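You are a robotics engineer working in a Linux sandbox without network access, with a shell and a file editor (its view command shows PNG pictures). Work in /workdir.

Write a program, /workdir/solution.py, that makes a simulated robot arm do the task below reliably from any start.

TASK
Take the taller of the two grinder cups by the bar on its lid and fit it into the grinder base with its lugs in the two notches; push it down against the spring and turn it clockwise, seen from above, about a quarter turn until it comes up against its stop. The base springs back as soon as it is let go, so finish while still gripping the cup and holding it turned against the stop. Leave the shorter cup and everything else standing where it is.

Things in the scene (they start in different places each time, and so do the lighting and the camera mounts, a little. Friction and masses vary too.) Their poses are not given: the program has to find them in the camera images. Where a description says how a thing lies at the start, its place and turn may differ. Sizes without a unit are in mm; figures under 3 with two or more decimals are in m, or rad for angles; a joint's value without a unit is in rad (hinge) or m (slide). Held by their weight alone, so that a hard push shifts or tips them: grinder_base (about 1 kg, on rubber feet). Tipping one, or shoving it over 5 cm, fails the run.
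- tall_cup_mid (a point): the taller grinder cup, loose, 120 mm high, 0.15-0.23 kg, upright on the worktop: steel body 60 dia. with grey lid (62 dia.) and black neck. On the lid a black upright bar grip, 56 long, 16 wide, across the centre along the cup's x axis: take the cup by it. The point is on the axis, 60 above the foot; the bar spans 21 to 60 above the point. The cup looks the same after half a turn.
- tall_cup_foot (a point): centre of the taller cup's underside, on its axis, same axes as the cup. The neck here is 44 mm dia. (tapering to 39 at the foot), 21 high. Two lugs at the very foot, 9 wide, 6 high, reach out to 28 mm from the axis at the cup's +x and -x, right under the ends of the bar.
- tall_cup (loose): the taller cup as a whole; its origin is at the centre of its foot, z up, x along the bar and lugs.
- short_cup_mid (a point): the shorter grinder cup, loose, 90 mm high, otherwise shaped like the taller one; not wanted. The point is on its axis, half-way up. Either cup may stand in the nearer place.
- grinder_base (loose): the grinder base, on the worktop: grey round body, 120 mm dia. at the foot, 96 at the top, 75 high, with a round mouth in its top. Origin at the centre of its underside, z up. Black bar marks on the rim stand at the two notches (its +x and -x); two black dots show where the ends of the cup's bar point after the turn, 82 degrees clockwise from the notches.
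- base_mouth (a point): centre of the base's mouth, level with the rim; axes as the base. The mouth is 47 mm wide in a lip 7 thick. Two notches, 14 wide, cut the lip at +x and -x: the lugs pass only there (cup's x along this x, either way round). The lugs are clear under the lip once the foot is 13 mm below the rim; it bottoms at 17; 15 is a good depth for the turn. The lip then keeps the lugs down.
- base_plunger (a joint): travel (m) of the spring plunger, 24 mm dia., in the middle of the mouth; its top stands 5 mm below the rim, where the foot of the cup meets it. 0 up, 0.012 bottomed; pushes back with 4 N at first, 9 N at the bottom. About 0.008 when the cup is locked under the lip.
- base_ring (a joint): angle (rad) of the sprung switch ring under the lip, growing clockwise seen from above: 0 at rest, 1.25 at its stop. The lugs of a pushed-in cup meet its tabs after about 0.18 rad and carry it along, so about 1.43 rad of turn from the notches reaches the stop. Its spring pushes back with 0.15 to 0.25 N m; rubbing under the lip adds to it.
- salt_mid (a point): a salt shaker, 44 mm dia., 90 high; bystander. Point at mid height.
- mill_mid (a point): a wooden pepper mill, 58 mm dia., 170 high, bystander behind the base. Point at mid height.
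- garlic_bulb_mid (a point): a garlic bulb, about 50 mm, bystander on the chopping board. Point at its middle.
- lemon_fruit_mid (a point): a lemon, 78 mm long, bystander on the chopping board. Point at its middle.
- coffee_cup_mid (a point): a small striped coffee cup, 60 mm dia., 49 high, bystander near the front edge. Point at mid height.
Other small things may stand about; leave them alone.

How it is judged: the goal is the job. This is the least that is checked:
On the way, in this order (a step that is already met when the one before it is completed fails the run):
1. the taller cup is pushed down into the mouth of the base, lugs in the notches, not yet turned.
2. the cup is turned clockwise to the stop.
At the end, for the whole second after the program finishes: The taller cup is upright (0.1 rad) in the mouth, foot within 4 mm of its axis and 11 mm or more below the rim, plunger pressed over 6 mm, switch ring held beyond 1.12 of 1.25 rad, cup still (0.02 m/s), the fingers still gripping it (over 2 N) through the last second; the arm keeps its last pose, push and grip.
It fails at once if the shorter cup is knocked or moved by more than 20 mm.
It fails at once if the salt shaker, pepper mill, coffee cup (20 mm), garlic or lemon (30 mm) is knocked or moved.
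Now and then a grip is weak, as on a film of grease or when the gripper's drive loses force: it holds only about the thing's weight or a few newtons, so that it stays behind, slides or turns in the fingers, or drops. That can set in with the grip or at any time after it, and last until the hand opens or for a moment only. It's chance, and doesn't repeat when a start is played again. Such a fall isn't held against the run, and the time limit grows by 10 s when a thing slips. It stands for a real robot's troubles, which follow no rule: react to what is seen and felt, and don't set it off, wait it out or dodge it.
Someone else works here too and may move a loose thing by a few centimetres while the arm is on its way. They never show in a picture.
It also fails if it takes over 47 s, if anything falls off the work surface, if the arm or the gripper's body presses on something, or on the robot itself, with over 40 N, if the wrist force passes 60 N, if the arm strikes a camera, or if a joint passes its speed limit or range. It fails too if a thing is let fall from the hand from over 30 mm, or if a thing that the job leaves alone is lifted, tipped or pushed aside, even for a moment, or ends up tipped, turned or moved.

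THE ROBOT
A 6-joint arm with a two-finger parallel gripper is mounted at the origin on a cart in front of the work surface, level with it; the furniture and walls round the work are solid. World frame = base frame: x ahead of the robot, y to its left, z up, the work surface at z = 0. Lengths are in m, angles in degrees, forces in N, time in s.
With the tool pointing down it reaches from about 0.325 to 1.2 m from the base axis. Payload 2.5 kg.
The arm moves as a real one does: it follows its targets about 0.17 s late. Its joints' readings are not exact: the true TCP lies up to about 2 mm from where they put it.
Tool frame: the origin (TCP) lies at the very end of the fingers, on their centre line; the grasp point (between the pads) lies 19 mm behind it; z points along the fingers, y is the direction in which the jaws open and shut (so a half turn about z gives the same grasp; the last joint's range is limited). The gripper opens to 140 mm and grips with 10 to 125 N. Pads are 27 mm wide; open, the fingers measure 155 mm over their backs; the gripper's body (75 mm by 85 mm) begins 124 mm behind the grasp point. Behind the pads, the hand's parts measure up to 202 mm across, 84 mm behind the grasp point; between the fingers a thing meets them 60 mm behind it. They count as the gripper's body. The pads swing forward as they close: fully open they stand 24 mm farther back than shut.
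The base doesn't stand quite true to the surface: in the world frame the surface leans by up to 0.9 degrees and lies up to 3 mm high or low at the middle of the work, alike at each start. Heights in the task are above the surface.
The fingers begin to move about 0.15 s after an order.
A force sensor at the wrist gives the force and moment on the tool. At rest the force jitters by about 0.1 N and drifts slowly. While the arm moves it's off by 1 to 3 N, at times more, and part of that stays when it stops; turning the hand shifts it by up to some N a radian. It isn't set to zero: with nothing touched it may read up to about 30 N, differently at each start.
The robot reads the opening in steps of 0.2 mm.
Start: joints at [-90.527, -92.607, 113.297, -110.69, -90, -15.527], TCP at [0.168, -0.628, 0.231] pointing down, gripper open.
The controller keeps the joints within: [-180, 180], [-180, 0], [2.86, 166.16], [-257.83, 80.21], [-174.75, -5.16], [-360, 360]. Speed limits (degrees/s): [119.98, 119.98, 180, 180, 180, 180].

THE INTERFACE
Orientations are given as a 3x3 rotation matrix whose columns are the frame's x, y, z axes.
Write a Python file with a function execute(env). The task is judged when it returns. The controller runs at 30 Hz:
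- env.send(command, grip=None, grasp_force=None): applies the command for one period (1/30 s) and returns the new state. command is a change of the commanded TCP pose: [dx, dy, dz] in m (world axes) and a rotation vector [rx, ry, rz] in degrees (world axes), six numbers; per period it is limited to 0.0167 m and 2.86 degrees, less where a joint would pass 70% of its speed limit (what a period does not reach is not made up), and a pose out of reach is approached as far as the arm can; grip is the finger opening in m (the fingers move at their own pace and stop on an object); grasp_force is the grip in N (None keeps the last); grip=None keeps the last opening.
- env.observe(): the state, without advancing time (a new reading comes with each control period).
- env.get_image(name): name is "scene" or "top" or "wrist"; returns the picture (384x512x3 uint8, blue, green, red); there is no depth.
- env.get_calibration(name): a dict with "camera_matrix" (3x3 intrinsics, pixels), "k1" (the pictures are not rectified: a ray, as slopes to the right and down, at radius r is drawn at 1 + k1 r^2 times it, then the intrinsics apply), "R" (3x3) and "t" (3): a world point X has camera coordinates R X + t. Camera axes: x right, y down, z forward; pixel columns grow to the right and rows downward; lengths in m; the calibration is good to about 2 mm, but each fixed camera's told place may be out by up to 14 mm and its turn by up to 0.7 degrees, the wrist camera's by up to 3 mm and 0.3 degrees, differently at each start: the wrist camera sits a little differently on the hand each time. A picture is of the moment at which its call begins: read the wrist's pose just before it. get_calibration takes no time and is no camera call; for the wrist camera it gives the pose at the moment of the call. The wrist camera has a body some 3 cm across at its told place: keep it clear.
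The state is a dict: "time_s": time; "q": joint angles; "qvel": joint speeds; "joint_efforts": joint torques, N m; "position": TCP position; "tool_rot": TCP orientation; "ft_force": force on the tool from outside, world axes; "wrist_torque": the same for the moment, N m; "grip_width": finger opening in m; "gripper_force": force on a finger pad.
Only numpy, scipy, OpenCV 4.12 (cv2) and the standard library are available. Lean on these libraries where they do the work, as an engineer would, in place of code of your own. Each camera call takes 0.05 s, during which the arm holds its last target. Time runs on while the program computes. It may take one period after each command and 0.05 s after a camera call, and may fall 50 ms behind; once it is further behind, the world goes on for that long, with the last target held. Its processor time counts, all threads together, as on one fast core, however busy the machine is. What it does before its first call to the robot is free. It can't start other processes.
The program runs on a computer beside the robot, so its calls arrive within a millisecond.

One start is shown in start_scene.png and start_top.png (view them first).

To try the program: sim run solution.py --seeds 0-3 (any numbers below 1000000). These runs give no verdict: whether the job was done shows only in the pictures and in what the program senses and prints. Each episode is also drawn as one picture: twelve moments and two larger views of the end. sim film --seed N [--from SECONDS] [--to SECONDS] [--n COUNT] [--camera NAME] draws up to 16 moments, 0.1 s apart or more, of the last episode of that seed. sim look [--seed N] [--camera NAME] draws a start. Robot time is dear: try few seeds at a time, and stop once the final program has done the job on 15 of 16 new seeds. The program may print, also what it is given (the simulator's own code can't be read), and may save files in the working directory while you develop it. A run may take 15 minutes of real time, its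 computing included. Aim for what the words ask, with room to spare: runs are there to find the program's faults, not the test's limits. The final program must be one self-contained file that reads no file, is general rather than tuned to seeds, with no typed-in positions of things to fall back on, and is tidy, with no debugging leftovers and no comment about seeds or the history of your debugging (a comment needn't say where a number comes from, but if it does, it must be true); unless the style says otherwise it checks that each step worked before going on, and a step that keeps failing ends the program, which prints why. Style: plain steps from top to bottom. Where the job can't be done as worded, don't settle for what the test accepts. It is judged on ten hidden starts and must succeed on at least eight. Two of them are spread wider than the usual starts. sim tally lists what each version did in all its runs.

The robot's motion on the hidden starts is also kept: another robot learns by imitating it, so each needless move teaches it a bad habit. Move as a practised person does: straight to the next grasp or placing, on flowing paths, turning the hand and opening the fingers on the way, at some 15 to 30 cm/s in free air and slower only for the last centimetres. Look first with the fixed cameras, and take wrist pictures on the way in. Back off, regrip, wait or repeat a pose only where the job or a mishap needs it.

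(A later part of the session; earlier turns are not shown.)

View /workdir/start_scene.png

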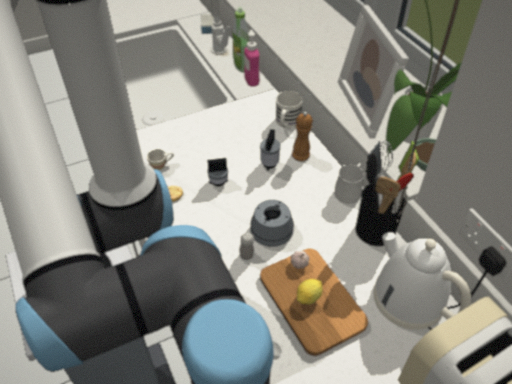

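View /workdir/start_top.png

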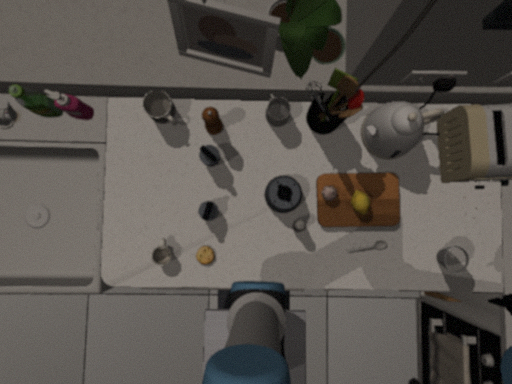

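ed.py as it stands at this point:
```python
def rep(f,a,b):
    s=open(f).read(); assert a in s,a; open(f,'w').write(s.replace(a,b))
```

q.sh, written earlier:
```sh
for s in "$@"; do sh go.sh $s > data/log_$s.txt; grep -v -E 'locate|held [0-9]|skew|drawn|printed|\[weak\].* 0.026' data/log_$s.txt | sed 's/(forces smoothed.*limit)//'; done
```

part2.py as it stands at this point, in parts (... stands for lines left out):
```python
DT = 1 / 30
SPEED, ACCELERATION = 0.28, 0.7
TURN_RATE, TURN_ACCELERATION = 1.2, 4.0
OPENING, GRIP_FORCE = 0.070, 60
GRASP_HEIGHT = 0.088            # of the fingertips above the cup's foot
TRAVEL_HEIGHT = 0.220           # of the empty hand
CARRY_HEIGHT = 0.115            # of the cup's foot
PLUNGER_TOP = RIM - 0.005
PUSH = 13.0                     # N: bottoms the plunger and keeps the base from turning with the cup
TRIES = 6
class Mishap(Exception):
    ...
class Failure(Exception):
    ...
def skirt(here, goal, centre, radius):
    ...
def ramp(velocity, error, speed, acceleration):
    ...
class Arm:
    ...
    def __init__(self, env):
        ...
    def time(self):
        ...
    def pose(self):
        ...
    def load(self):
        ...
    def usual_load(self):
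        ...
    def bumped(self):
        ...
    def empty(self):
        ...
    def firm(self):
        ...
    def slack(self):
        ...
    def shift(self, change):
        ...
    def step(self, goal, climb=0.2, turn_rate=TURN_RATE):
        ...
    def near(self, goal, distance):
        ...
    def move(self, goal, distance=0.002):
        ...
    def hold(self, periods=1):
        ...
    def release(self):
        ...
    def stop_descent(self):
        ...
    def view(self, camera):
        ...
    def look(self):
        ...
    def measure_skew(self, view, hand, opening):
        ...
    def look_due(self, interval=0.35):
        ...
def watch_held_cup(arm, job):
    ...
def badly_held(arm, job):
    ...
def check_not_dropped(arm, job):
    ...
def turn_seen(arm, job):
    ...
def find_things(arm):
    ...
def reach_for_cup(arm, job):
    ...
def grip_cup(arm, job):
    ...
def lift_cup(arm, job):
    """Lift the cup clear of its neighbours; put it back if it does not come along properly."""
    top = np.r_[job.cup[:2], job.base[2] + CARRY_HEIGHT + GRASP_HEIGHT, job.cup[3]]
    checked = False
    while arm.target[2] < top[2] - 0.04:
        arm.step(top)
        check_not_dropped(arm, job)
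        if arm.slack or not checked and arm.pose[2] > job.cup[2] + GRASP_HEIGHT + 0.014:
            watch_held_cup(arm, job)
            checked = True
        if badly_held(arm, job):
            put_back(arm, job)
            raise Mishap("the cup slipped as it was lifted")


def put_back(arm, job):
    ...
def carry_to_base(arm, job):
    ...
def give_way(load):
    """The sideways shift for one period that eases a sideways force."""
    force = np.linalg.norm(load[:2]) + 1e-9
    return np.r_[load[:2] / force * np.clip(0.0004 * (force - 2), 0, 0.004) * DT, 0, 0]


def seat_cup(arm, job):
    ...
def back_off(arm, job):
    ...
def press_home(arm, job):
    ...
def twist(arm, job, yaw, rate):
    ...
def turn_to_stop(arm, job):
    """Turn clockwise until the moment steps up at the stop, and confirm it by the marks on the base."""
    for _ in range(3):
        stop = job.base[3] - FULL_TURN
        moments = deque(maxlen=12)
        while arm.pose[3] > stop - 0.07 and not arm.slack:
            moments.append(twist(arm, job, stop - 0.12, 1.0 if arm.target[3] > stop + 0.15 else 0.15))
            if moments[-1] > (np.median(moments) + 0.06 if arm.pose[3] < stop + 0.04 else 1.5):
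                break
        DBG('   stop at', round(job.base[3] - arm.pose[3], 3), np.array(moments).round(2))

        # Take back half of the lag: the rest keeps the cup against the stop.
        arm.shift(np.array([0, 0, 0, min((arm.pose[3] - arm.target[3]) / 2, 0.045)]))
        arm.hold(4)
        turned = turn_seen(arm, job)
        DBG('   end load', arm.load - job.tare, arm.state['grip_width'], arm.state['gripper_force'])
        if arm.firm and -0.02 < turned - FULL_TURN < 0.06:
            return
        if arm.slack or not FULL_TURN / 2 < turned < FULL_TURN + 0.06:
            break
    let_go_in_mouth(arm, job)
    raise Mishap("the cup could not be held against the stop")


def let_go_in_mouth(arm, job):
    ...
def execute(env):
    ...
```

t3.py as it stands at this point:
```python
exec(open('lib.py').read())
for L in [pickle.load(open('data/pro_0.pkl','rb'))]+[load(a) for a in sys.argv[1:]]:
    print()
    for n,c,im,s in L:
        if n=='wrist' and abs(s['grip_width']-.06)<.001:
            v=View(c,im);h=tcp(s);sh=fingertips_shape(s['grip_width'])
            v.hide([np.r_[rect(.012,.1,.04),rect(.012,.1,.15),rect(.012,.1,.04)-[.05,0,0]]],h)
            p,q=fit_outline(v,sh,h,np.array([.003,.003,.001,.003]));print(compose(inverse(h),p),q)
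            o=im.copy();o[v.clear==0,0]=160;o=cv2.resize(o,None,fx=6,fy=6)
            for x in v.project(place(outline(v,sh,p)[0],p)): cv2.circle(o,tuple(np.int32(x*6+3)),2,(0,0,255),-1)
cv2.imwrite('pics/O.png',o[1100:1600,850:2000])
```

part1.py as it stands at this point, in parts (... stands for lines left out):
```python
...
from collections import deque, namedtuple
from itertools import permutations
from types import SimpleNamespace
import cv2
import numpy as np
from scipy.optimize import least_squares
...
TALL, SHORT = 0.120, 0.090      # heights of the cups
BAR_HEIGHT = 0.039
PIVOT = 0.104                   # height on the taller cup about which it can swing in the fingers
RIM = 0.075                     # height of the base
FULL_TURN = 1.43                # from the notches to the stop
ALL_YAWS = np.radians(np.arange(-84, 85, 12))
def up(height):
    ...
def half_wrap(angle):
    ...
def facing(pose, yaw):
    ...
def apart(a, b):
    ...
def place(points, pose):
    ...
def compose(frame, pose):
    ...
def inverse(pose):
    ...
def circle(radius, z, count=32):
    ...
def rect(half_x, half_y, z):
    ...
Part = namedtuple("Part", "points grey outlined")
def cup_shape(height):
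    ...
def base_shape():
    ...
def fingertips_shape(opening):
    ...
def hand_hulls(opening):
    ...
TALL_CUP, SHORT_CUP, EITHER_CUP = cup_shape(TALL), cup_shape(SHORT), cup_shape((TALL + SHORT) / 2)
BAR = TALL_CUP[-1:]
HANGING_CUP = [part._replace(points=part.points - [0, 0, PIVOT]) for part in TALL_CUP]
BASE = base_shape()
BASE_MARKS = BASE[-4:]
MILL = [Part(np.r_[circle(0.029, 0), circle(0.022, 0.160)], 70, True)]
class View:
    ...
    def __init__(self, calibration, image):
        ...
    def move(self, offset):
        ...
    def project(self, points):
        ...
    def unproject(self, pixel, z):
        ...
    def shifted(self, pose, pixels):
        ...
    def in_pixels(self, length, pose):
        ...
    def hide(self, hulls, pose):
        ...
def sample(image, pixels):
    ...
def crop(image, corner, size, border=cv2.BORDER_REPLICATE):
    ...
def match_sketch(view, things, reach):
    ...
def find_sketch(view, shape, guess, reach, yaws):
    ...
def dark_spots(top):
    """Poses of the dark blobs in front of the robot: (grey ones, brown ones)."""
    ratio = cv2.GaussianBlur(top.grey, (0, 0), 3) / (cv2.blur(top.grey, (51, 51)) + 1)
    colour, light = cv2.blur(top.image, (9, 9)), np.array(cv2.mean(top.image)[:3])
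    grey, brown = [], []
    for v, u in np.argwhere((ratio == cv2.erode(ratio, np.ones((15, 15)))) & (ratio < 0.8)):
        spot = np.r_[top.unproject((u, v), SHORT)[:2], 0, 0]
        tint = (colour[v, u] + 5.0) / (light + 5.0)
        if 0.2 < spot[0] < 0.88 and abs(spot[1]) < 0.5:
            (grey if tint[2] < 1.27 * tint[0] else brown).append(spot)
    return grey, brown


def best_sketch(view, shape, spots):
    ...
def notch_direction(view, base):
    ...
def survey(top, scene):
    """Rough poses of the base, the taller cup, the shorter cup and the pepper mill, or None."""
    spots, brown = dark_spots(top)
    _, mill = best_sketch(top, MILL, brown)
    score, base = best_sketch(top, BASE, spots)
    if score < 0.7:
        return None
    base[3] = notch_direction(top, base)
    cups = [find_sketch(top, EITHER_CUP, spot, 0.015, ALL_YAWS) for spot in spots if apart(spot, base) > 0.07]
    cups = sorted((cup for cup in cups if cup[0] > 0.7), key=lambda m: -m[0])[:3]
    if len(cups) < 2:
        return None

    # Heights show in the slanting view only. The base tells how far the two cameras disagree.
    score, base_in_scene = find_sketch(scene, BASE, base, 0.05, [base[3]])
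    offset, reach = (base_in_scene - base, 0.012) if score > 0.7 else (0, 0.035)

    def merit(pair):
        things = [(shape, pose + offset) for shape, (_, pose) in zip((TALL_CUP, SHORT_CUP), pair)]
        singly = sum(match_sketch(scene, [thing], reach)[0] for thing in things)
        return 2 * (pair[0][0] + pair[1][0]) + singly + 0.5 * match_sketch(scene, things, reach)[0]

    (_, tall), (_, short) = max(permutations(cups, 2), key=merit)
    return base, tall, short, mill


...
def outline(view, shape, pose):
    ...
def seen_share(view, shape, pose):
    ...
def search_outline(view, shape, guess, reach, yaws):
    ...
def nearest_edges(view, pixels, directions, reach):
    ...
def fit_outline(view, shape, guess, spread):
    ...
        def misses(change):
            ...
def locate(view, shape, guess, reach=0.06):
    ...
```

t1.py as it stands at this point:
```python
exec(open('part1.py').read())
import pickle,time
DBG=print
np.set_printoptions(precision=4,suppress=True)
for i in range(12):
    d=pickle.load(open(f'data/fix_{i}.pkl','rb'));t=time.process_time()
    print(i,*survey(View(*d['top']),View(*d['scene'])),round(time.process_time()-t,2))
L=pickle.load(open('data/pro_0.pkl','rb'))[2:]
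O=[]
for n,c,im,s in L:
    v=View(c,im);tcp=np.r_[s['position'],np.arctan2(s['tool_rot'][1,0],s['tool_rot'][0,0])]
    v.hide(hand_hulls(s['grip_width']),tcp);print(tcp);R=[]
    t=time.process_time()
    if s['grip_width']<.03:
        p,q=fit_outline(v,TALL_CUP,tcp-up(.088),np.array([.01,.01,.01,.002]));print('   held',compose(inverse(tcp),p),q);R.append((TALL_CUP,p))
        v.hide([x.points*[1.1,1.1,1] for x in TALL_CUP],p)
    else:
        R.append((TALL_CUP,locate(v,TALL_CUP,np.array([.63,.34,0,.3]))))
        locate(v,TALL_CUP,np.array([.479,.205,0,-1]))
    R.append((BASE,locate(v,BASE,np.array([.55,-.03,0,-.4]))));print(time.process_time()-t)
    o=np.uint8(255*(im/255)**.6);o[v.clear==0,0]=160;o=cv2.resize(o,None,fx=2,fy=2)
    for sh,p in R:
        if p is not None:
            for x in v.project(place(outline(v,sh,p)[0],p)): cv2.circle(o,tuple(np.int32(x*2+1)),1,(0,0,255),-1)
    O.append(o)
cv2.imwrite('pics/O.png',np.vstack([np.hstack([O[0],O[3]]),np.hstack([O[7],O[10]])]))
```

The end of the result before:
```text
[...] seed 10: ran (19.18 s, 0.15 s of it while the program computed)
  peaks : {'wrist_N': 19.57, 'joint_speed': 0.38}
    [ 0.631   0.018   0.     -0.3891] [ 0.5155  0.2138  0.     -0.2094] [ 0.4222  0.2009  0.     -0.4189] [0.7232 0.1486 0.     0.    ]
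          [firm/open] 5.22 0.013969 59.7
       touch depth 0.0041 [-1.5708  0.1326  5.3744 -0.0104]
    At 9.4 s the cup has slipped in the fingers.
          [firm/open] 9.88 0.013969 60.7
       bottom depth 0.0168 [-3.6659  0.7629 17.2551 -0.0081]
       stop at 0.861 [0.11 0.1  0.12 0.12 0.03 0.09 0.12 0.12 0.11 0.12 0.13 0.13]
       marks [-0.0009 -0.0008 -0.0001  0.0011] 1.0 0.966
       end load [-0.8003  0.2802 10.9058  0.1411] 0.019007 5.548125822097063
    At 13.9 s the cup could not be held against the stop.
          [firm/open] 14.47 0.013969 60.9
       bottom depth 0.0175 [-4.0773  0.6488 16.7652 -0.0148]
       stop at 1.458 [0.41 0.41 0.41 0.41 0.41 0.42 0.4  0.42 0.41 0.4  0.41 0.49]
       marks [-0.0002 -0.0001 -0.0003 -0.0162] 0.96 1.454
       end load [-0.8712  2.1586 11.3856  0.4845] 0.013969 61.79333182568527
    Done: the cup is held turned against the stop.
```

```bash
cd /workdir; python3 - <<'E'
from ed import rep
f='part2.py'
rep(f,"0.0004 * (force - 2)","0.0007 * (force - 2)")
rep(f,"stop - 0.07 and","stop - 0.06 and")
rep(f,"(moments) + 0.06","(moments) + 0.05")
rep(f,"-0.02 < turned - FULL_TURN < 0.06","FULL_TURN < turned < FULL_TURN + 0.055")
rep(f,"turned < FULL_TURN + 0.06:","turned < FULL_TURN + 0.055:")
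E
sh q.sh 20 21 22 23 24 25
```

```text
seed 20: ran (12.1 s, 0.18 s of it while the program computed)
  peaks : {'wrist_N': 17.12, 'joint_speed': 0.6}; upsets: ['tall_cup was moved 26 mm at 2.9 s']
    [ 0.4777 -0.0348  0.     -3.1569] [ 0.5039  0.0883  0.     -1.0472] [ 0.599   0.2037  0.     -0.2094] [0.7489 0.0271 0.     0.    ]
          [firm/open] 4.88 0.01374 60.2
       touch depth 0.0061 [-0.843   1.1371  5.0162 -0.0028]
       bottom depth 0.0172 [-2.4163  1.0297 12.1505 -0.0087]
       stop at 1.438 [0.41 0.41 0.42 0.43 0.42 0.42 0.43 0.43 0.44 0.44 0.43 0.56]
       marks [ 0.0002  0.0008 -0.0024  0.0039] 1.0 1.454
       end load [ 0.5574 -0.1418 12.43    0.5602] 0.01374 61.229588985443115
    Done: the cup is held turned against the stop.
seed 21: ran (12.71 s, 0.16 s of it while the program computed)
  peaks : {'wrist_N': 19.87, 'joint_speed': 0.35}
    [ 0.5725  0.0823  0.     -0.545 ] [0.5648 0.2976 0.     0.    ] [0.6523 0.2217 0.     0.    ] [ 0.4596 -0.2028  0.      0.    ]
          [firm/open] 5.46 0.01374 59.7
       touch depth 0.0001 [-1.8659 -0.0587  5.5345 -0.019 ]
       bottom depth 0.0174 [-3.8481  0.4331 16.8007 -0.0198]
       stop at 1.453 [0.44 0.43 0.42 0.43 0.43 0.42 0.43 0.43 0.43 0.43 0.47 0.58]
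       marks [-0.0009  0.0002  0.0012 -0.0118] 1.0 1.454
       end load [-1.5453 -0.6235 12.2086  0.6204] 0.01374 60.93432426452637
    Done: the cup is held turned against the stop.
seed 22: ran (12.06 s, 0.14 s of it while the program computed)
  peaks : {'wrist_N': 19.22, 'joint_speed': 0.35}
    [ 0.5981 -0.0207  0.      0.1703] [0.4784 0.1118 0.     0.    ] [ 0.5596  0.2007  0.     -0.8378] [0.7143 0.0597 0.     0.    ]
          [firm/open] 4.84 0.013969 59.1
       touch depth 0.0013 [-1.4272  0.7438  5.405  -0.003 ]
       bottom depth 0.0179 [-3.4603  0.9897 16.7205 -0.0144]
       stop at 1.453 [0.03 0.02 0.01 0.02 0.02 0.02 0.02 0.03 0.03 0.03 0.05 0.15]
       marks [-0.0009 -0.0005  0.0006 -0.0152] 1.0 1.45
       end load [-1.6284 -0.8465 12.1414  0.1171] 0.013969 60.47069191932678
    Done: the cup is held turned against the stop.
seed 23: ran (13.17 s, 0.17 s of it while the program computed)
  peaks : {'wrist_N': 16.78, 'joint_speed': 0.51}; upsets: ['tall_cup was moved 27 mm at 3.3 s']
    [ 0.5654  0.0293  0.     -0.5964] [0.538  0.2177 0.     1.0472] [ 0.4244  0.2058  0.     -0.4189] [0.7379 0.0899 0.     0.    ]
          [firm/open] 5.31 0.013511 59.5
       touch depth 0.0042 [-1.4743  0.0032  5.6043  0.0104]
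       bottom depth 0.0177 [-3.1956  0.1186 15.3918  0.005 ]
       stop at 1.453 [-0.13 -0.14 -0.14 -0.15 -0.15 -0.15 -0.15 -0.14 -0.15 -0.15 -0.11 -0.02]
       marks [-0.0007  0.0002 -0.0009 -0.0133] 1.0 1.452
       end load [-0.5171 -1.8231 12.6084  0.028 ] 0.013511 60.66453735454633
    Done: the cup is held turned against the stop.
seed 24: ran (12.43 s, 0.17 s of it while the program computed)
  peaks : {'wrist_N': 20.54, 'joint_speed': 0.41}; upsets: ['tall_cup was moved 35 mm at 3.3 s']
    [ 0.464   0.0518  0.     -3.1275] [0.5282 0.2031 0.     0.2094] [ 0.4218  0.2049  0.     -0.4189] [0.6568 0.1155 0.     0.    ]
          [firm/open] 5.35 0.01374 59.3
       touch depth 0.0021 [-0.8377  0.4701  4.6676  0.0078]
       bottom depth 0.0177 [-3.1079  1.1523 17.6969 -0.0127]
       stop at 1.453 [0.31 0.31 0.31 0.31 0.31 0.32 0.31 0.31 0.31 0.32 0.31 0.44]
       marks [ 0.0009  0.0014 -0.0007 -0.0078] 1.0 1.458
       end load [ 0.1784  0.5962 12.9906  0.4373] 0.01374 60.79482078552246
    Done: the cup is held turned against the stop.
seed 25: ran (12.87 s, 0.15 s of it while the program computed)
  peaks : {'wrist_N': 17.32, 'joint_speed': 0.35}
    [ 0.5837 -0.0827  0.     -0.1233] [0.5128 0.2133 0.     1.0472] [0.4015 0.1626 0.     0.8378] [0.6999 0.0733 0.     0.    ]
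          [firm/open] 5.25 0.013969 59.6
       touch depth 0.0021 [-1.3057  0.7753  5.8469 -0.0027]
       bottom depth 0.0174 [-2.9019  1.6329 15.9339 -0.0152]
       stop at 1.448 [0.33 0.34 0.33 0.33 0.34 0.34 0.34 0.34 0.35 0.33 0.34 0.39]
       marks [-0.0014 -0.0016  0.0008 -0.0062] 1.0 1.454
       end load [-2.1752 -0.3751 12.5686  0.5092] 0.013969 60.80117046833038
    Done: the cup is held turned against the stop.
```

```bash
cd /workdir; cat > t7.py <<'E'
exec(open('lib.py').read())
L=load(21);top=View(*L[0][1:3]);col=cv2.blur(top.image,(9,9));light=np.array(cv2.mean(top.image)[:3])
for sp in sum(dark_spots(top),[]):
    u,v=np.int32(top.project((sp+up(SHORT))[:3])+.5);t=(col[v,u]+5.)/(light+5);print(sp[:2],round(t[2]/t[0],2),round(find_sketch(top,MILL,sp,.03,[0])[0],2))
P=np.full((768,1000,3),255,np.uint8)
for k,c in zip((20,21,23,25),((255,0,0),(0,150,0),(0,0,255),(0,0,0))):
    S=[l[3] for l in load(k) if l[0]=='send'];p=np.array([s['position'] for s in S]);t=np.array([s['time_s'] for s in S]);v=np.linalg.norm(np.diff(p,axis=0),axis=1)/np.diff(t)
    for xy in (np.c_[350-p[:,1]*1000,400-p[:,0]*600],np.c_[350-p[:,1]*1000,570-p[:,2]*1000],np.c_[t[1:]*80,760-v*700]): cv2.polylines(P,[np.int32(xy)],False,c,1,cv2.LINE_AA)
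cv2.imwrite('pics/O.png',np.hstack([cv2.resize(top.image,None,fx=2,fy=2),P]))
E
python3 t7.py
```

View /workdir/pics/O.png

```text
[0.8326 0.4222] 1.01 0.41
[0.8294 0.3219] 1.03 0.39
[0.8306 0.1625] 1.01 0.32
[0.8305 0.0423] 1.01 0.32
[ 0.8299 -0.072 ] 1.04 0.48
[ 0.8296 -0.3798] 1.05 0.33
[ 0.8309 -0.4591] 1.08 0.28
[ 0.8209 -0.2449] 1.24 0.46
[0.7777 0.2775] 1.0 0.28
[ 0.7635 -0.3375] 1.03 0.43
[0.7459 0.3069] 1.0 0.5
[ 0.7453 -0.052 ] 1.03 0.36
[ 0.7356 -0.1814] 0.99 0.5
[0.7053 0.0671] 1.24 0.87
[ 0.6875 -0.2585] 1.03 0.33
[ 0.6678 -0.3532] 1.04 0.44
[0.6492 0.2216] 0.97 0.76
[ 0.6595 -0.4019] 1.02 0.57
[0.5725 0.0792] 0.96 0.63
[0.5617 0.2975] 0.97 0.75
[ 0.4181 -0.082 ] 1.04 0.79
[0.3332 0.3006] 1.07 0.66
[0.2554 0.0233] 0.74 0.36
[0.2431 0.4583] 1.02 0.22
[ 0.2311 -0.2072] 0.98 0.4
[0.2162 0.091 ] 0.96 0.61
[ 0.2077 -0.0732] 0.92 0.73
[ 0.5627 -0.1743] 1.89 0.5
[ 0.5644 -0.3959] 2.44 0.45
[ 0.4956 -0.3083] 2.47 0.48
[ 0.4899 -0.1903] 1.92 0.58
[ 0.4583 -0.3957] 2.46 0.51
```

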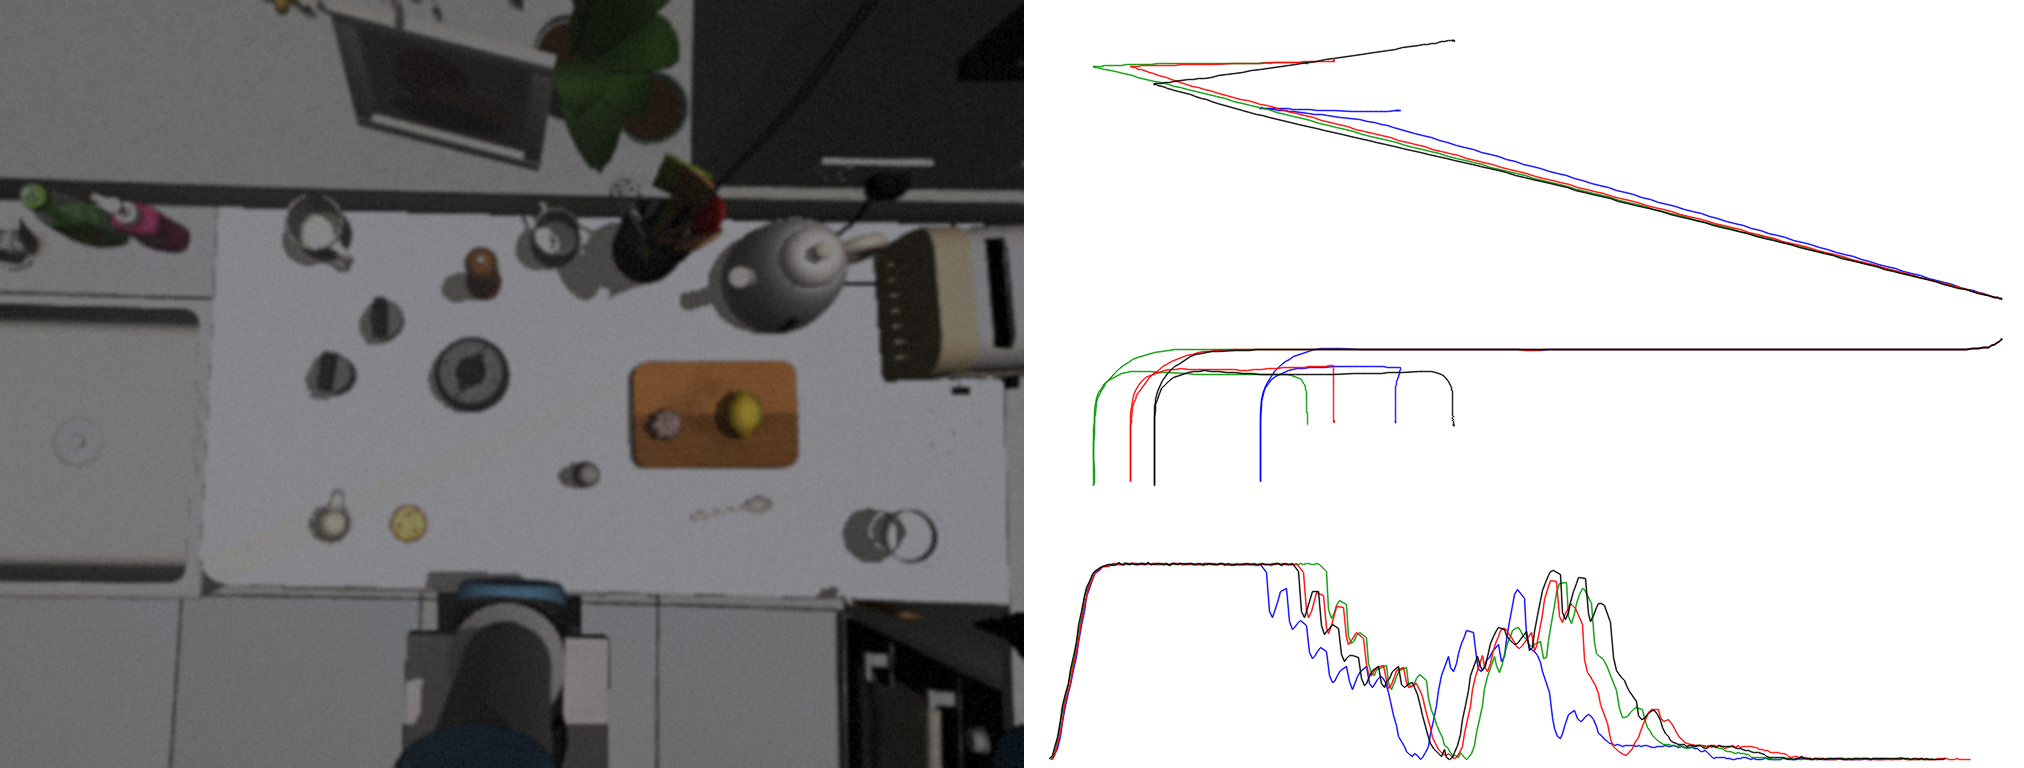

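```bash
cd /workdir; python3 - <<'E'
from ed import rep
f='part1.py'
rep(f,'''    """Poses of the dark blobs in front of the robot: (grey ones, brown ones)."""''','''    """The dark blobs in front of the robot, as (pose, ratio of red to blue)."""''')
rep(f,"    grey, brown = [], []\n","    spots = []\n")
rep(f,"            (grey if tint[2] < 1.27 * tint[0] else brown).append(spot)\n    return grey, brown","            spots.append((spot, tint[2] / tint[0]))\n    return spots")
rep(f,'''    spots, brown = dark_spots(top)
    _, mill = best_sketch(top, MILL, brown)
''','''    blobs = dark_spots(top)
    spots = [spot for spot, redness in blobs if redness < 1.35]
''')
rep(f,"    return base, tall, short, mill","""    _, mill = best_sketch(top, MILL, [spot for spot, redness in blobs if redness > 1.12
                                      and min(apart(spot, thing) for thing in (base, tall, short)) > 0.045])
    return base, tall, short, mill""")
rep('part2.py',"            checked = True\n","            checked, top[3] = True, job.base[3]\n")
E
cat > t8.py <<'E'
exec(open('lib.py').read())
for i in list(range(12))+list(range(20,26)):
    if i<12: d=pickle.load(open(f'data/fix_{i}.pkl','rb'));a,b=d['top'],d['scene']
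    else: L=load(i);a,b=L[0][1:3],L[1][1:3]
    print(i,*[p[:2].round(2) for p in survey(View(*a),View(*b))])
E
python3 t8.py; cat part1.py part2.py | grep -v 'DBG(' > solution.py; sim run solution.py --seeds 100-107 | sed 's/(forces smoothed.*limit)//' | grep -v printed
```

```text
0 [ 0.54 -0.04] [0.62 0.36] [0.48 0.21] [0.76 0.07]
1 [0.49 0.14] [0.6 0.2] [0.39 0.22] [0.72 0.12]
2 [ 0.65 -0.03] [0.63 0.34] [0.45 0.19] [0.69 0.13]
3 [ 0.5  -0.08] [0.7  0.17] [0.43 0.21] [0.72 0.06]
4 [0.63 0.05] [0.66 0.23] [0.44 0.18] [0.74 0.11]
5 [0.54 0.09] [0.41 0.27] [0.6  0.28] [0.74 0.11]
6 [0.64 0.04] [0.56 0.17] [0.62 0.25] [0.74 0.13]
7 [0.48 0.07] [0.64 0.26] [0.41 0.18] [0.69 0.12]
8 [0.66 0.09] [0.52 0.28] [0.6 0.2] [ 0.61 -0.06]
9 [ 0.54 -0.08] [0.38 0.34] [0.62 0.19] [0.73 0.1 ]
10 [0.63 0.02] [0.52 0.21] [0.42 0.2 ] [0.72 0.15]
11 [ 0.4 -0.1] [0.34 0.32] [0.6  0.27] [0.68 0.05]
20 [ 0.48 -0.03] [0.5  0.09] [0.6 0.2] [0.75 0.03]
21 [0.57 0.08] [0.56 0.3 ] [0.65 0.22] [0.72 0.07]
22 [ 0.6  -0.02] [0.48 0.11] [0.56 0.2 ] [0.71 0.06]
23 [0.57 0.03] [0.54 0.22] [0.42 0.21] [0.74 0.09]
24 [0.46 0.05] [0.53 0.2 ] [0.42 0.2 ] [0.66 0.12]
25 [ 0.58 -0.08] [0.51 0.21] [0.4  0.16] [0.7  0.07]
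seed 100: ran (12.48 s, 0.15 s of it while the program computed)
  peaks : {'wrist_N': 19.61, 'joint_speed': 0.37}
    Done: the cup is held turned against the stop.
seed 101: ran (13.65 s, 0.17 s of it while the program computed)
  peaks : {'wrist_N': 16.25, 'joint_speed': 0.32}
    Done: the cup is held turned against the stop.
seed 102: ran (13.65 s, 0.15 s of it while the program computed)
  peaks : {'wrist_N': 20.6, 'joint_speed': 0.32}; upsets: ['tall_cup was moved 26 mm at 3.9 s']
    Done: the cup is held turned against the stop.
seed 103: ran (13.0 s, 0.13 s of it while the program computed)
  peaks : {'wrist_N': 17.63, 'joint_speed': 0.49}; upsets: ['tall_cup was moved 18 mm at 3.3 s']
    Done: the cup is held turned against the stop.
seed 104: ran (12.02 s, 0.14 s of it while the program computed)
  peaks : {'wrist_N': 17.05, 'joint_speed': 0.34}
    Done: the cup is held turned against the stop.
seed 105: ran (13.18 s, 0.15 s of it while the program computed)
  peaks : {'wrist_N': 18.9, 'joint_speed': 0.33}; upsets: ['tall_cup was moved 29 mm at 4.2 s']
    Done: the cup is held turned against the stop.
seed 106: ran (12.07 s, 0.13 s of it while the program computed)
  peaks : {'wrist_N': 16.34, 'joint_speed': 0.52}
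    Done: the cup is held turned against the stop.
seed 107: ran (13.27 s, 0.12 s of it while the program computed)
  peaks : {'wrist_N': 18.57, 'joint_speed': 0.35}
    Done: the cup is held turned against the stop.
seed 100 drawn, picture: /workdir/pics/film_45_100.png
seed 101 drawn, picture: /workdir/pics/film_45_101.png
seed 102 drawn, picture: /workdir/pics/film_45_102.png
seed 103 drawn, picture: /workdir/pics/film_45_103.png
seed 104 drawn, picture: /workdir/pics/film_45_104.png
seed 105 drawn, picture: /workdir/pics/film_45_105.png
seed 106 drawn, picture: /workdir/pics/film_45_106.png
seed 107 drawn, picture: /workdir/pics/film_45_107.png
8 run
```

```bash
cd /workdir; sim run solution.py --seeds 108-115 | sed 's/(forces smoothed.*limit)//' | grep -v -E 'printed|drawn'; sim tally | tail -8; python3 -c "
import cv2,glob,numpy as np
L=[cv2.putText(cv2.resize(cv2.imread(glob.glob(f'pics/film_*_{s}.png')[-1])[800:1020,160:380],None,fx=2,fy=2),str(s),(5,25),0,.8,(0,0,255),2) for s in range(100,116)]
cv2.imwrite('pics/O.png',np.vstack([np.hstack(L[i:i+4]) for i in range(0,16,4)]))"
```

View /workdir/pics/O.png

```text
seed 108: ran (12.73 s, 0.15 s of it while the program computed)
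  peaks : {'wrist_N': 21.14, 'joint_speed': 0.61}; upsets: ['tall_cup was moved 27 mm at 3.4 s']
    Done: the cup is held turned against the stop.
seed 109: ran (12.27 s, 0.16 s of it while the program computed)
  peaks : {'wrist_N': 17.96, 'joint_speed': 0.32}
    Done: the cup is held turned against the stop.
seed 110: ran (13.31 s, 0.14 s of it while the program computed)
  peaks : {'wrist_N': 18.36, 'joint_speed': 0.49}
    Done: the cup is held turned against the stop.
seed 111: ran (12.2 s, 0.13 s of it while the program computed)
  peaks : {'wrist_N': 20.63, 'joint_speed': 0.53}
    Done: the cup is held turned against the stop.
seed 112: ran (11.95 s, 0.17 s of it while the program computed)
  peaks : {'wrist_N': 17.59, 'joint_speed': 0.36}
    Done: the cup is held turned against the stop.
seed 113: ran (12.46 s, 0.12 s of it while the program computed)
  peaks : {'wrist_N': 18.1, 'joint_speed': 0.39}
    Done: the cup is held turned against the stop.
seed 114: ran (13.24 s, 0.12 s of it while the program computed)
  peaks : {'wrist_N': 17.41, 'joint_speed': 0.37}
    Done: the cup is held turned against the stop.
seed 115: ran (12.49 s, 0.12 s of it while the program computed)
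  peaks : {'wrist_N': 20.24, 'joint_speed': 0.34}
    Done: the cup is held turned against the stop.
8 run
version 5, dev.py: 2 runs, on seeds 1,3; peak wrist force 25 N, highest fall 0 mm, largest shift of a thing to be left alone 0 mm
version 6, dev.py: 3 runs, on seeds 2,4,6; peak wrist force 19 N, highest fall 0 mm, largest shift of a thing to be left alone 0 mm
version 7, dev.py: 6 runs, on seeds 5,7-11; peak wrist force 21 N, highest fall 8 mm, largest shift of a thing to be left alone 1 mm
version 8, dev.py: 1 runs, on seeds 5; peak wrist force 19 N, highest fall 0 mm, largest shift of a thing to be left alone 0 mm
version 9, dev.py: 1 runs, on seeds 0; peak wrist force 22 N, highest fall 0 mm, largest shift of a thing to be left alone 0 mm
version 10, dev.py: 1 runs, on seeds 10; peak wrist force 20 N, highest fall 1 mm, largest shift of a thing to be left alone 0 mm
version 11, dev.py: 6 runs, on seeds 20-25; peak wrist force 20 N, highest fall 0 mm, largest shift of a thing to be left alone 0 mm
version 12, solution.py as it stands: 16 runs, on seeds 100-115; peak wrist force 21 N, highest fall 0 mm, largest shift of a thing to be left alone 1 mm
```

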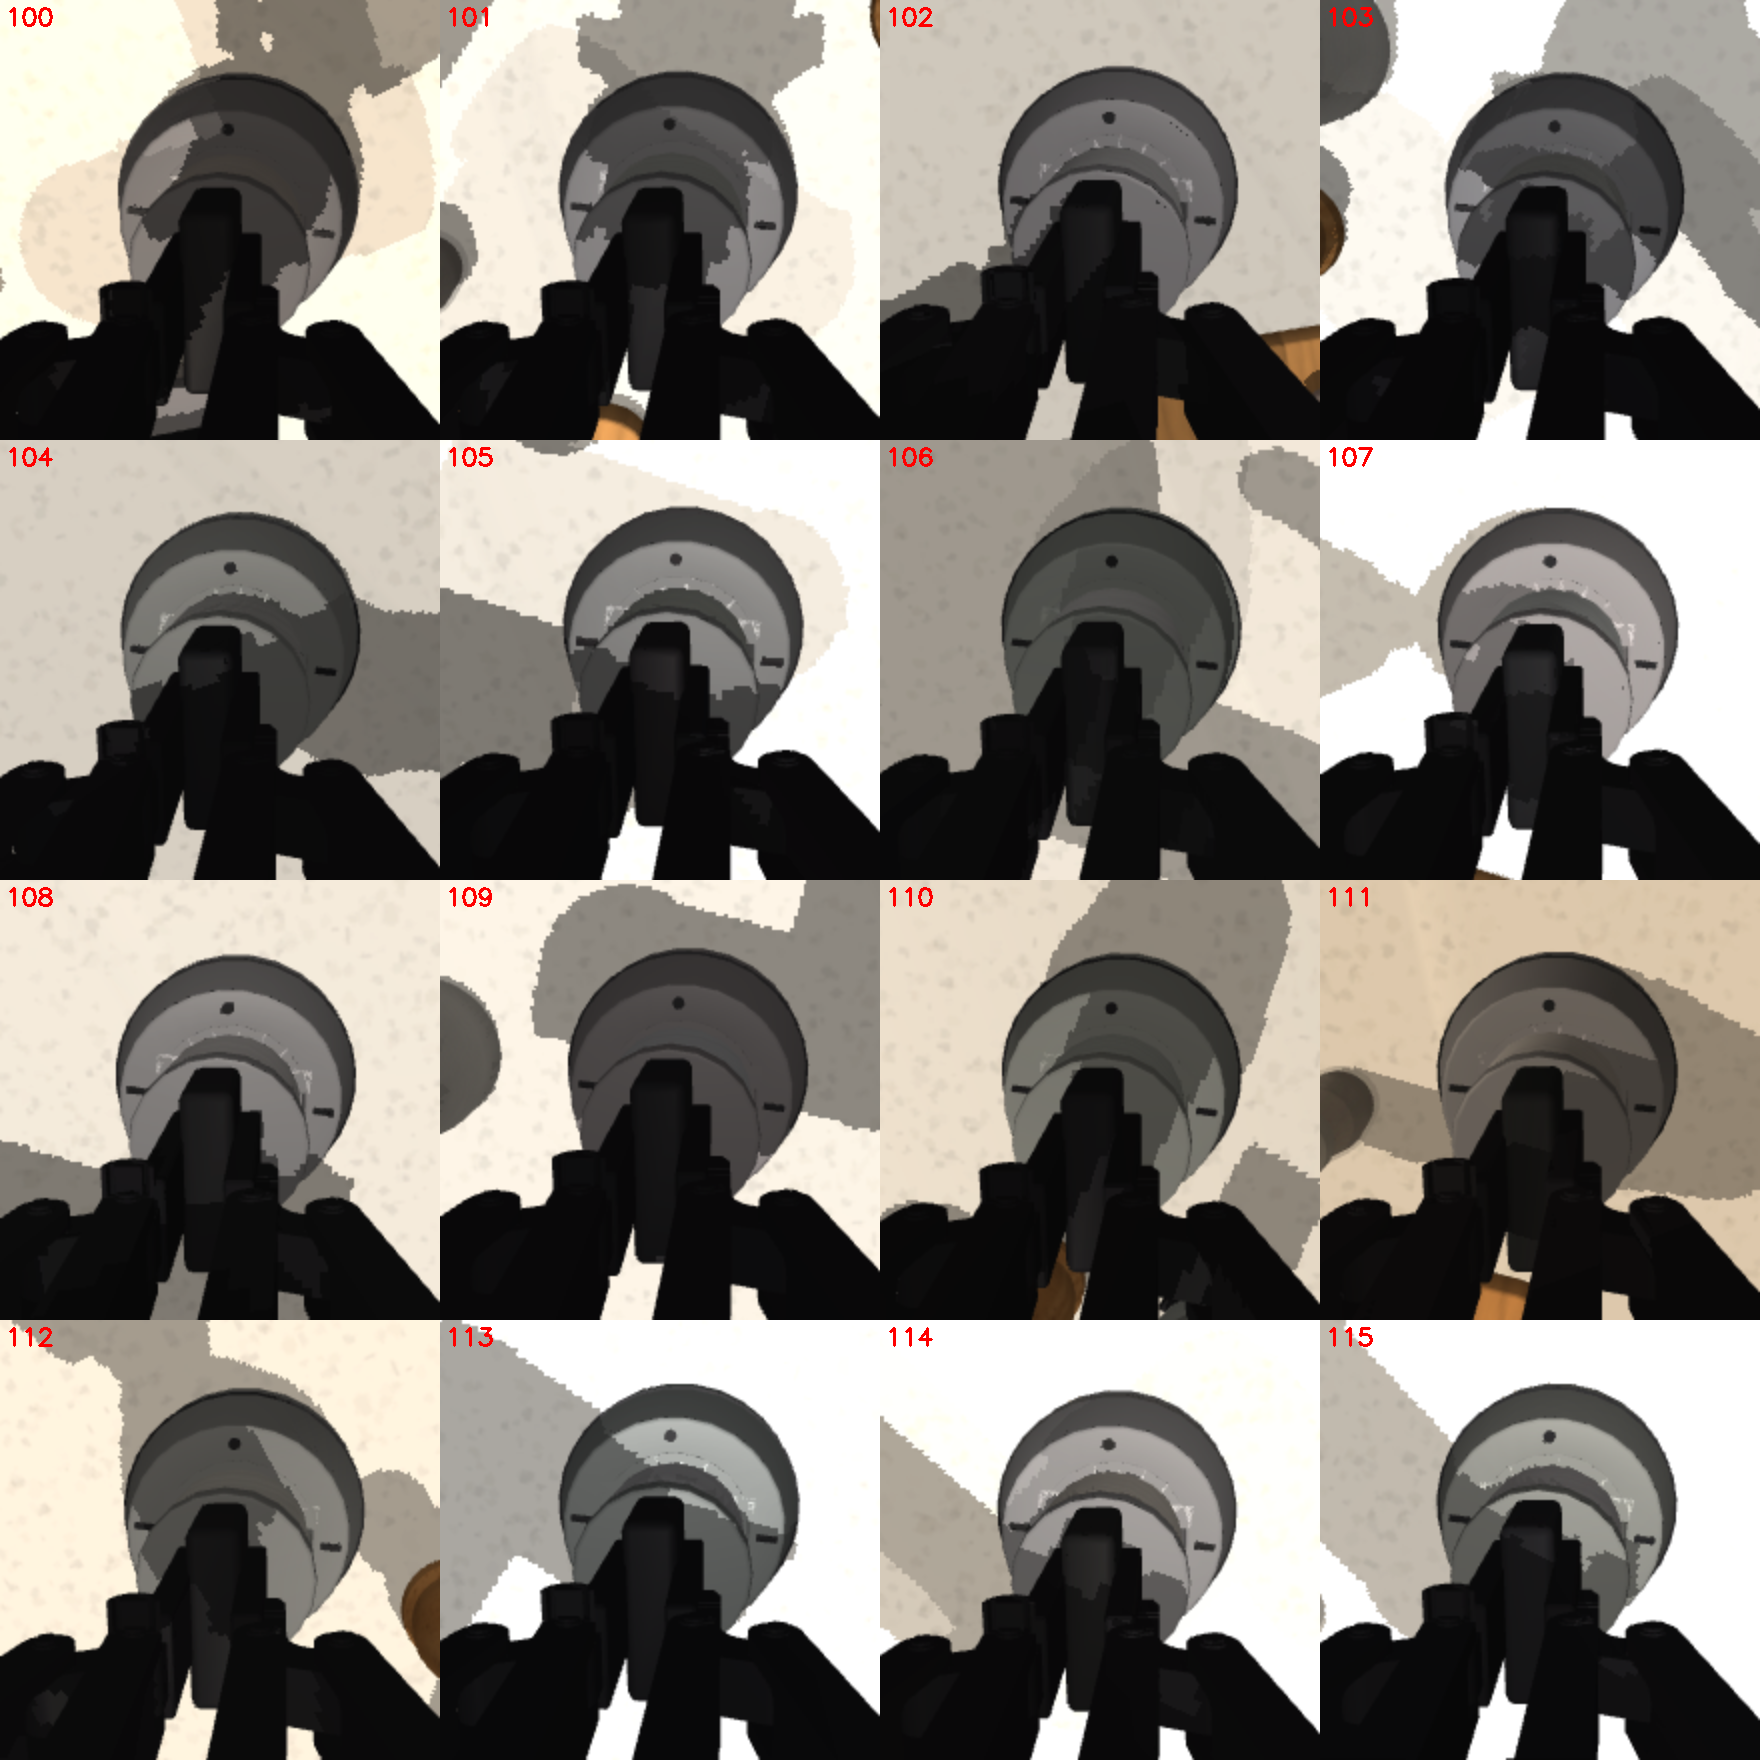

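```bash
cd /workdir; grep -n -i -E 'DBG|seed|pickle|open\(' solution.py; wc -l solution.py; sed -n '/keeping track/,$p' solution.py; sim tally | tail -1
```

```text
805 solution.py
# ---------------------------------------------------------------- keeping track of things

def watch_held_cup(arm, job):
    """See whether the cup has slid or swung in the fingers. Returns the picture with the cup masked out."""
    view, hand = arm.look()
    pivot = place(np.array([0, 0, PIVOT]), np.r_[job.held, job.tilt])
    hanging = np.r_[compose(hand, np.r_[pivot, 0]), job.tilt]
    fitted, support = fit_outline(view, HANGING_CUP, hanging, [0.0004, 0.0004, 0.01, 0.002, 0.05])
    if support > 0.75:
        hanging, job.tilt = fitted, fitted[4]
        job.held = np.r_[place(place(np.array([0, 0, -PIVOT]), fitted), inverse(hand)), 0]
    view.hide([part.points * [1.08, 1.08, 1] for part in HANGING_CUP], hanging)
    return view


def badly_held(arm, job):
    return arm.slack or job.held[2] < -GRASP_HEIGHT - 0.012 or abs(job.tilt) > 0.04


def check_not_dropped(arm, job):
    """If the fingers have closed on nothing, find where the cup stands now and report the mishap."""
    if not arm.empty:
        return
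    below = compose(arm.pose, job.held) * [1, 1, 0, 1]
    job.held, job.seated, arm.opening = None, False, OPENING
    for back in (0.03, 0.12):
        arm.move(compose(below, np.array([-back, 0, TRAVEL_HEIGHT + 0.02, 0])))
        view, _ = arm.look()
        cup, _ = locate(view, TALL_CUP, compose(below, np.array([-back / 2, 0, 0, 0])), 0.1)
        if cup is None or abs(cup[2]) > 0.018:
            cup, _ = locate(view, BAR, job.base + up(PLUNGER_TOP), 0.03)
        if cup is not None:
            job.cup = facing(cup, job.base[3])
            raise Mishap("the cup slipped out of the fingers")
    raise Failure("the cup fell and is not standing anywhere near")


def turn_seen(arm, job):
    """How far the cup is turned from the notches, by the marks on the base, which may have turned too."""
    view, hand = arm.look()
    view.hide([part.points * [1.05, 1.05, 1] for part in TALL_CUP], compose(hand, job.held))
    for dragged in np.arange(0, FULL_TURN, 0.1):
        base, _ = fit_outline(view, BASE, job.base - [0, 0, 0, dragged], [0.01, 0.01, 0.002, 0.3])
        base, support = fit_outline(view, BASE_MARKS, base, [0.0005, 0.0005, 0.0005, 0.3])
        if support > 0.6:
            job.base = base
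            break
    return job.base[3] - hand[3]


# ---------------------------------------------------------------- the steps

def find_things(arm):
    """Find the base, the cups and the mill with the fixed cameras."""
    for _ in range(3):
        found = survey(arm.view("top"), arm.view("scene"))
        if found:
            break
    else:
        raise Failure("the fixed cameras do not show the base and two cups")
    base, cup, other_cup, mill = found

    # Of the two ways round, take the one in which the wrist camera leads on the way to the base.
    way = base - cup
    heading = np.arctan2(way[0], -way[1]) - np.pi / 2
    base = facing(base, np.clip(heading, -2.4, 0.8))

    # held is the cup's foot in the hand's frame; seated says that the foot is in the mouth;
    # tare is the wrist's load with the cup hanging free.
    return SimpleNamespace(base=base, cup=facing(cup, base[3]), other_cup=other_cup, mill=mill,
                           held=None, tilt=0.0, seated=False, tare=None)


def reach_for_cup(arm, job):
    """Bring the open fingers down astride the bar, correcting by wrist pictures on the way."""
    on_base = job.cup[2] > RIM / 2
    level = job.cup[2]
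    in_sight, doubts = False, 0
    while not (in_sight and arm.near(job.cup + up(GRASP_HEIGHT), 0.002)):
        distance = apart(arm.target, job.cup)
        astride = in_sight and arm.pose[2] < job.cup[2] + TALL - 0.01
        if distance < 0.1 and not astride and arm.look_due(0.22):
            view, _ = arm.look()
            cup, seen = locate(view, BAR, job.cup, 0.02) if on_base else locate(view, TALL_CUP, job.cup)
            if cup is not None and abs(cup[2] - level) < 0.018:
                job.cup, in_sight = np.r_[cup[:2], level if on_base else cup[2], cup[3]], seen > 0.55
            else:
                in_sight = False
            doubts += not in_sight and distance < 0.01
        if doubts > 3:
            arm.move(np.r_[arm.target[:2], level + TRAVEL_HEIGHT, arm.target[3]], 0.02)
            if not on_base:
                job.cup, job.other_cup = facing(job.other_cup, job.base[3]), job.cup
            raise Mishap("the taller cup is not under the hand")
        if distance < 0.03 and arm.pose[2] < job.cup[2] + TALL + 0.005 and arm.bumped:
            arm.stop_descent()
            arm.move(arm.target + up(0.04))
            raise Mishap("a finger touched something on the way down")

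        turn = abs(job.cup[3] - arm.target[3])
        if in_sight and apart(arm.target, job.cup) < 0.012 and turn < 0.25:
            height = GRASP_HEIGHT
        else:
            height = TALL + 0.03 if distance < 0.06 else TRAVEL_HEIGHT
        turn_rate = np.clip(turn * SPEED / max(distance - 0.15, 0.01), 0.1, TURN_RATE)
        arm.step(job.cup + up(height), 0.15, turn_rate)


def grip_cup(arm, job):
    """Close the fingers on the bar."""
    arm.move(job.cup + up(GRASP_HEIGHT))
    arm.opening = 0.0
    deadline = arm.time + 0.9
    while not arm.firm:
        if arm.empty or arm.time > deadline:
            job.seated = job.seated and not arm.empty
            arm.release()
            raise Mishap("the fingers got no firm grip on the bar")
        arm.step(job.cup + up(GRASP_HEIGHT))
    job.held, job.tilt = up(-GRASP_HEIGHT), 0.0


def lift_cup(arm, job):
    """Lift the cup clear of its neighbours; put it back if it does not come along properly."""
    top = np.r_[job.cup[:2], job.base[2] + CARRY_HEIGHT + GRASP_HEIGHT, job.cup[3]]
    checked = False
    while arm.target[2] < top[2] - 0.04:
        arm.step(top)
        check_not_dropped(arm, job)
        if arm.slack or not checked and arm.pose[2] > job.cup[2] + GRASP_HEIGHT + 0.014:
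            watch_held_cup(arm, job)
            checked, top[3] = True, job.base[3]
        if badly_held(arm, job):
            put_back(arm, job)
            raise Mishap("the cup slipped as it was lifted")


def put_back(arm, job):
    goal = job.cup - up(job.held[2])
    while not (abs(arm.pose[2] - goal[2]) < 0.002 and arm.near(goal, 0.002) or arm.bumped):
        check_not_dropped(arm, job)
        arm.step(goal, 0.12 if arm.target[2] > goal[2] + 0.015 else 0.025)
    arm.stop_descent()
    arm.release()
    job.held = None


def carry_to_base(arm, job):
    """Carry the cup round the mill to just above the mouth, with its lugs over the notches."""
    best_sight, doubts = 0, 0
    while True:
        check_not_dropped(arm, job)
        foot = compose(arm.target, job.held)
        distance = apart(foot, job.base)
        if arm.look_due(0.3 if distance < 0.16 else 0.6):
            base, seen = locate(watch_held_cup(arm, job), BASE, job.base)
            if base is None:
                best_sight = 0
                doubts += distance < 0.01
            elif seen > min(0.75, best_sight) or apart(base, job.base) > 0.003:
                job.base, best_sight = base, seen
            else:
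                job.base[:3] = base[:3]     # half hidden by the cup, it shows its yaw less well
        if doubts > 2:
            back_off(arm, job)
            raise Mishap("the base is not under the cup")

        aligned = best_sight > 0 and apart(foot, job.base) < 0.015 and abs(foot[3] - job.base[3]) < 0.15
        goal = compose(job.base + up(RIM + 0.005 if aligned else CARRY_HEIGHT), inverse(job.held))
        if aligned and arm.bumped:
            arm.stop_descent()
            return
        if aligned and arm.near(goal, 0.003):
            return
        arm.step(goal if job.mill is None else skirt(arm.target, goal, job.mill, 0.1), 0.08 if aligned else 0.2)


def give_way(load):
    """The sideways shift for one period that eases a sideways force."""
    force = np.linalg.norm(load[:2]) + 1e-9
    return np.r_[load[:2] / force * np.clip(0.0007 * (force - 2), 0, 0.004) * DT, 0, 0]


def seat_cup(arm, job):
    """Lower the foot into the mouth until the plunger is felt to give."""
    job.tare = arm.usual_load
    goal = compose(job.base + up(RIM - 0.03), inverse(job.held))
    free_at, felt = arm.pose[2], 0
    while felt < 4 or free_at - arm.pose[2] < 0.004:
        arm.step(goal, 0.02)
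        check_not_dropped(arm, job)
        push = (arm.load - job.tare)[2]
        felt += 1
        if push < 2.5:
            free_at, felt = arm.pose[2], 0
        if push > PUSH or arm.near(goal, 0.001):
            arm.stop_descent()
            back_off(arm, job)
            raise Mishap("the cup did not go into the mouth")
    job.held[2] = job.base[2] + PLUNGER_TOP - free_at
    job.seated = True


def back_off(arm, job):
    """Raise the cup and draw it back, so that the camera sees both it and the mouth."""
    job.held[2] = min(job.held[2], max(job.base[2] + RIM - arm.pose[2], job.held[2] - 0.01))
    raised = np.r_[arm.target[:2], job.base[2] + CARRY_HEIGHT - job.held[2], arm.target[3]]
    arm.move(raised, 0.01)
    arm.move(np.r_[raised[:2] + (job.cup - raised)[:2] * min(1, 0.08 / (apart(job.cup, raised) + 1e-9)), raised[2:]])


def press_home(arm, job):
    """Push the cup down against the spring until it bottoms."""
    while (load := arm.load - job.tare)[2] < PUSH - 1:
        if badly_held(arm, job) or arm.pose[2] < job.base[2] + RIM + GRASP_HEIGHT - 0.034:
            arm.stop_descent()
            let_go_in_mouth(arm, job)
            raise Mishap("the cup has slipped in the fingers")
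        arm.shift(give_way(load) - up(DT * (0.018 if load[2] < 6.5 else 0.01)))
    arm.stop_descent()


def twist(arm, job, yaw, rate):
    """Turn the cup for one period towards a yaw, keeping up the push."""
    load = arm.load - job.tare
    sink = 0.00012 * (PUSH - load[2]) + 0.0012 * np.clip(9.5 - load[2], 0, 9)
    arm.velocity[3] = ramp(arm.velocity[3], yaw - arm.target[3], rate, TURN_ACCELERATION)
    arm.shift(give_way(load) + np.array([0, 0, -sink, arm.velocity[3]]) * DT)
    return (arm.load - job.tare)[3]


def turn_to_stop(arm, job):
    """Turn clockwise until the moment steps up at the stop, and confirm it by the marks on the base."""
    for _ in range(3):
        stop = job.base[3] - FULL_TURN
        moments = deque(maxlen=12)
        while arm.pose[3] > stop - 0.06 and not arm.slack:
            moments.append(twist(arm, job, stop - 0.12, 1.0 if arm.target[3] > stop + 0.15 else 0.15))
            if moments[-1] > (np.median(moments) + 0.05 if arm.pose[3] < stop + 0.04 else 1.5):
                break

        # Take back half of the lag: the rest keeps the cup against the stop.
        arm.shift(np.array([0, 0, 0, min((arm.pose[3] - arm.target[3]) / 2, 0.045)]))
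        arm.hold(4)
        turned = turn_seen(arm, job)
        if arm.firm and FULL_TURN < turned < FULL_TURN + 0.055:
            return
        if arm.slack or not FULL_TURN / 2 < turned < FULL_TURN + 0.055:
            break
    let_go_in_mouth(arm, job)
    raise Mishap("the cup could not be held against the stop")


def let_go_in_mouth(arm, job):
    """Turn back to the notches, let the plunger up and open the fingers, ready for a fresh grip."""
    arm.move(np.r_[arm.target[:3], job.base[3]], 0.0005)
    arm.hold(4)
    highest = arm.target + up(0.016)
    while (arm.load - job.tare)[2] > 2 and not arm.near(highest, 0.001):
        arm.step(highest, 0.02)
    arm.release()
    job.cup, job.held = job.base + up(PLUNGER_TOP), None


def execute(env):
    arm = Arm(env)
    try:
        job = find_things(arm)
        for _ in range(TRIES):
            try:
                if job.held is None and job.seated:
                    grip_cup(arm, job)
                elif job.held is None:
                    reach_for_cup(arm, job)
                    grip_cup(arm, job)
                    lift_cup(arm, job)
                if not job.seated:
                    carry_to_base(arm, job)
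                    seat_cup(arm, job)
                press_home(arm, job)
                turn_to_stop(arm, job)
                print("Done: the cup is held turned against the stop.")
                return
            except Mishap as mishap:
                print(f"At {arm.time:.1f} s {mishap}.")
        raise Failure(f"{TRIES} tries went wrong")
    except Failure as failure:
        print(f"Giving up: {failure}.")
version 12, solution.py as it stands: 16 runs, on seeds 100-115; peak wrist force 21 N, highest fall 0 mm, largest shift of a thing to be left alone 1 mm
```

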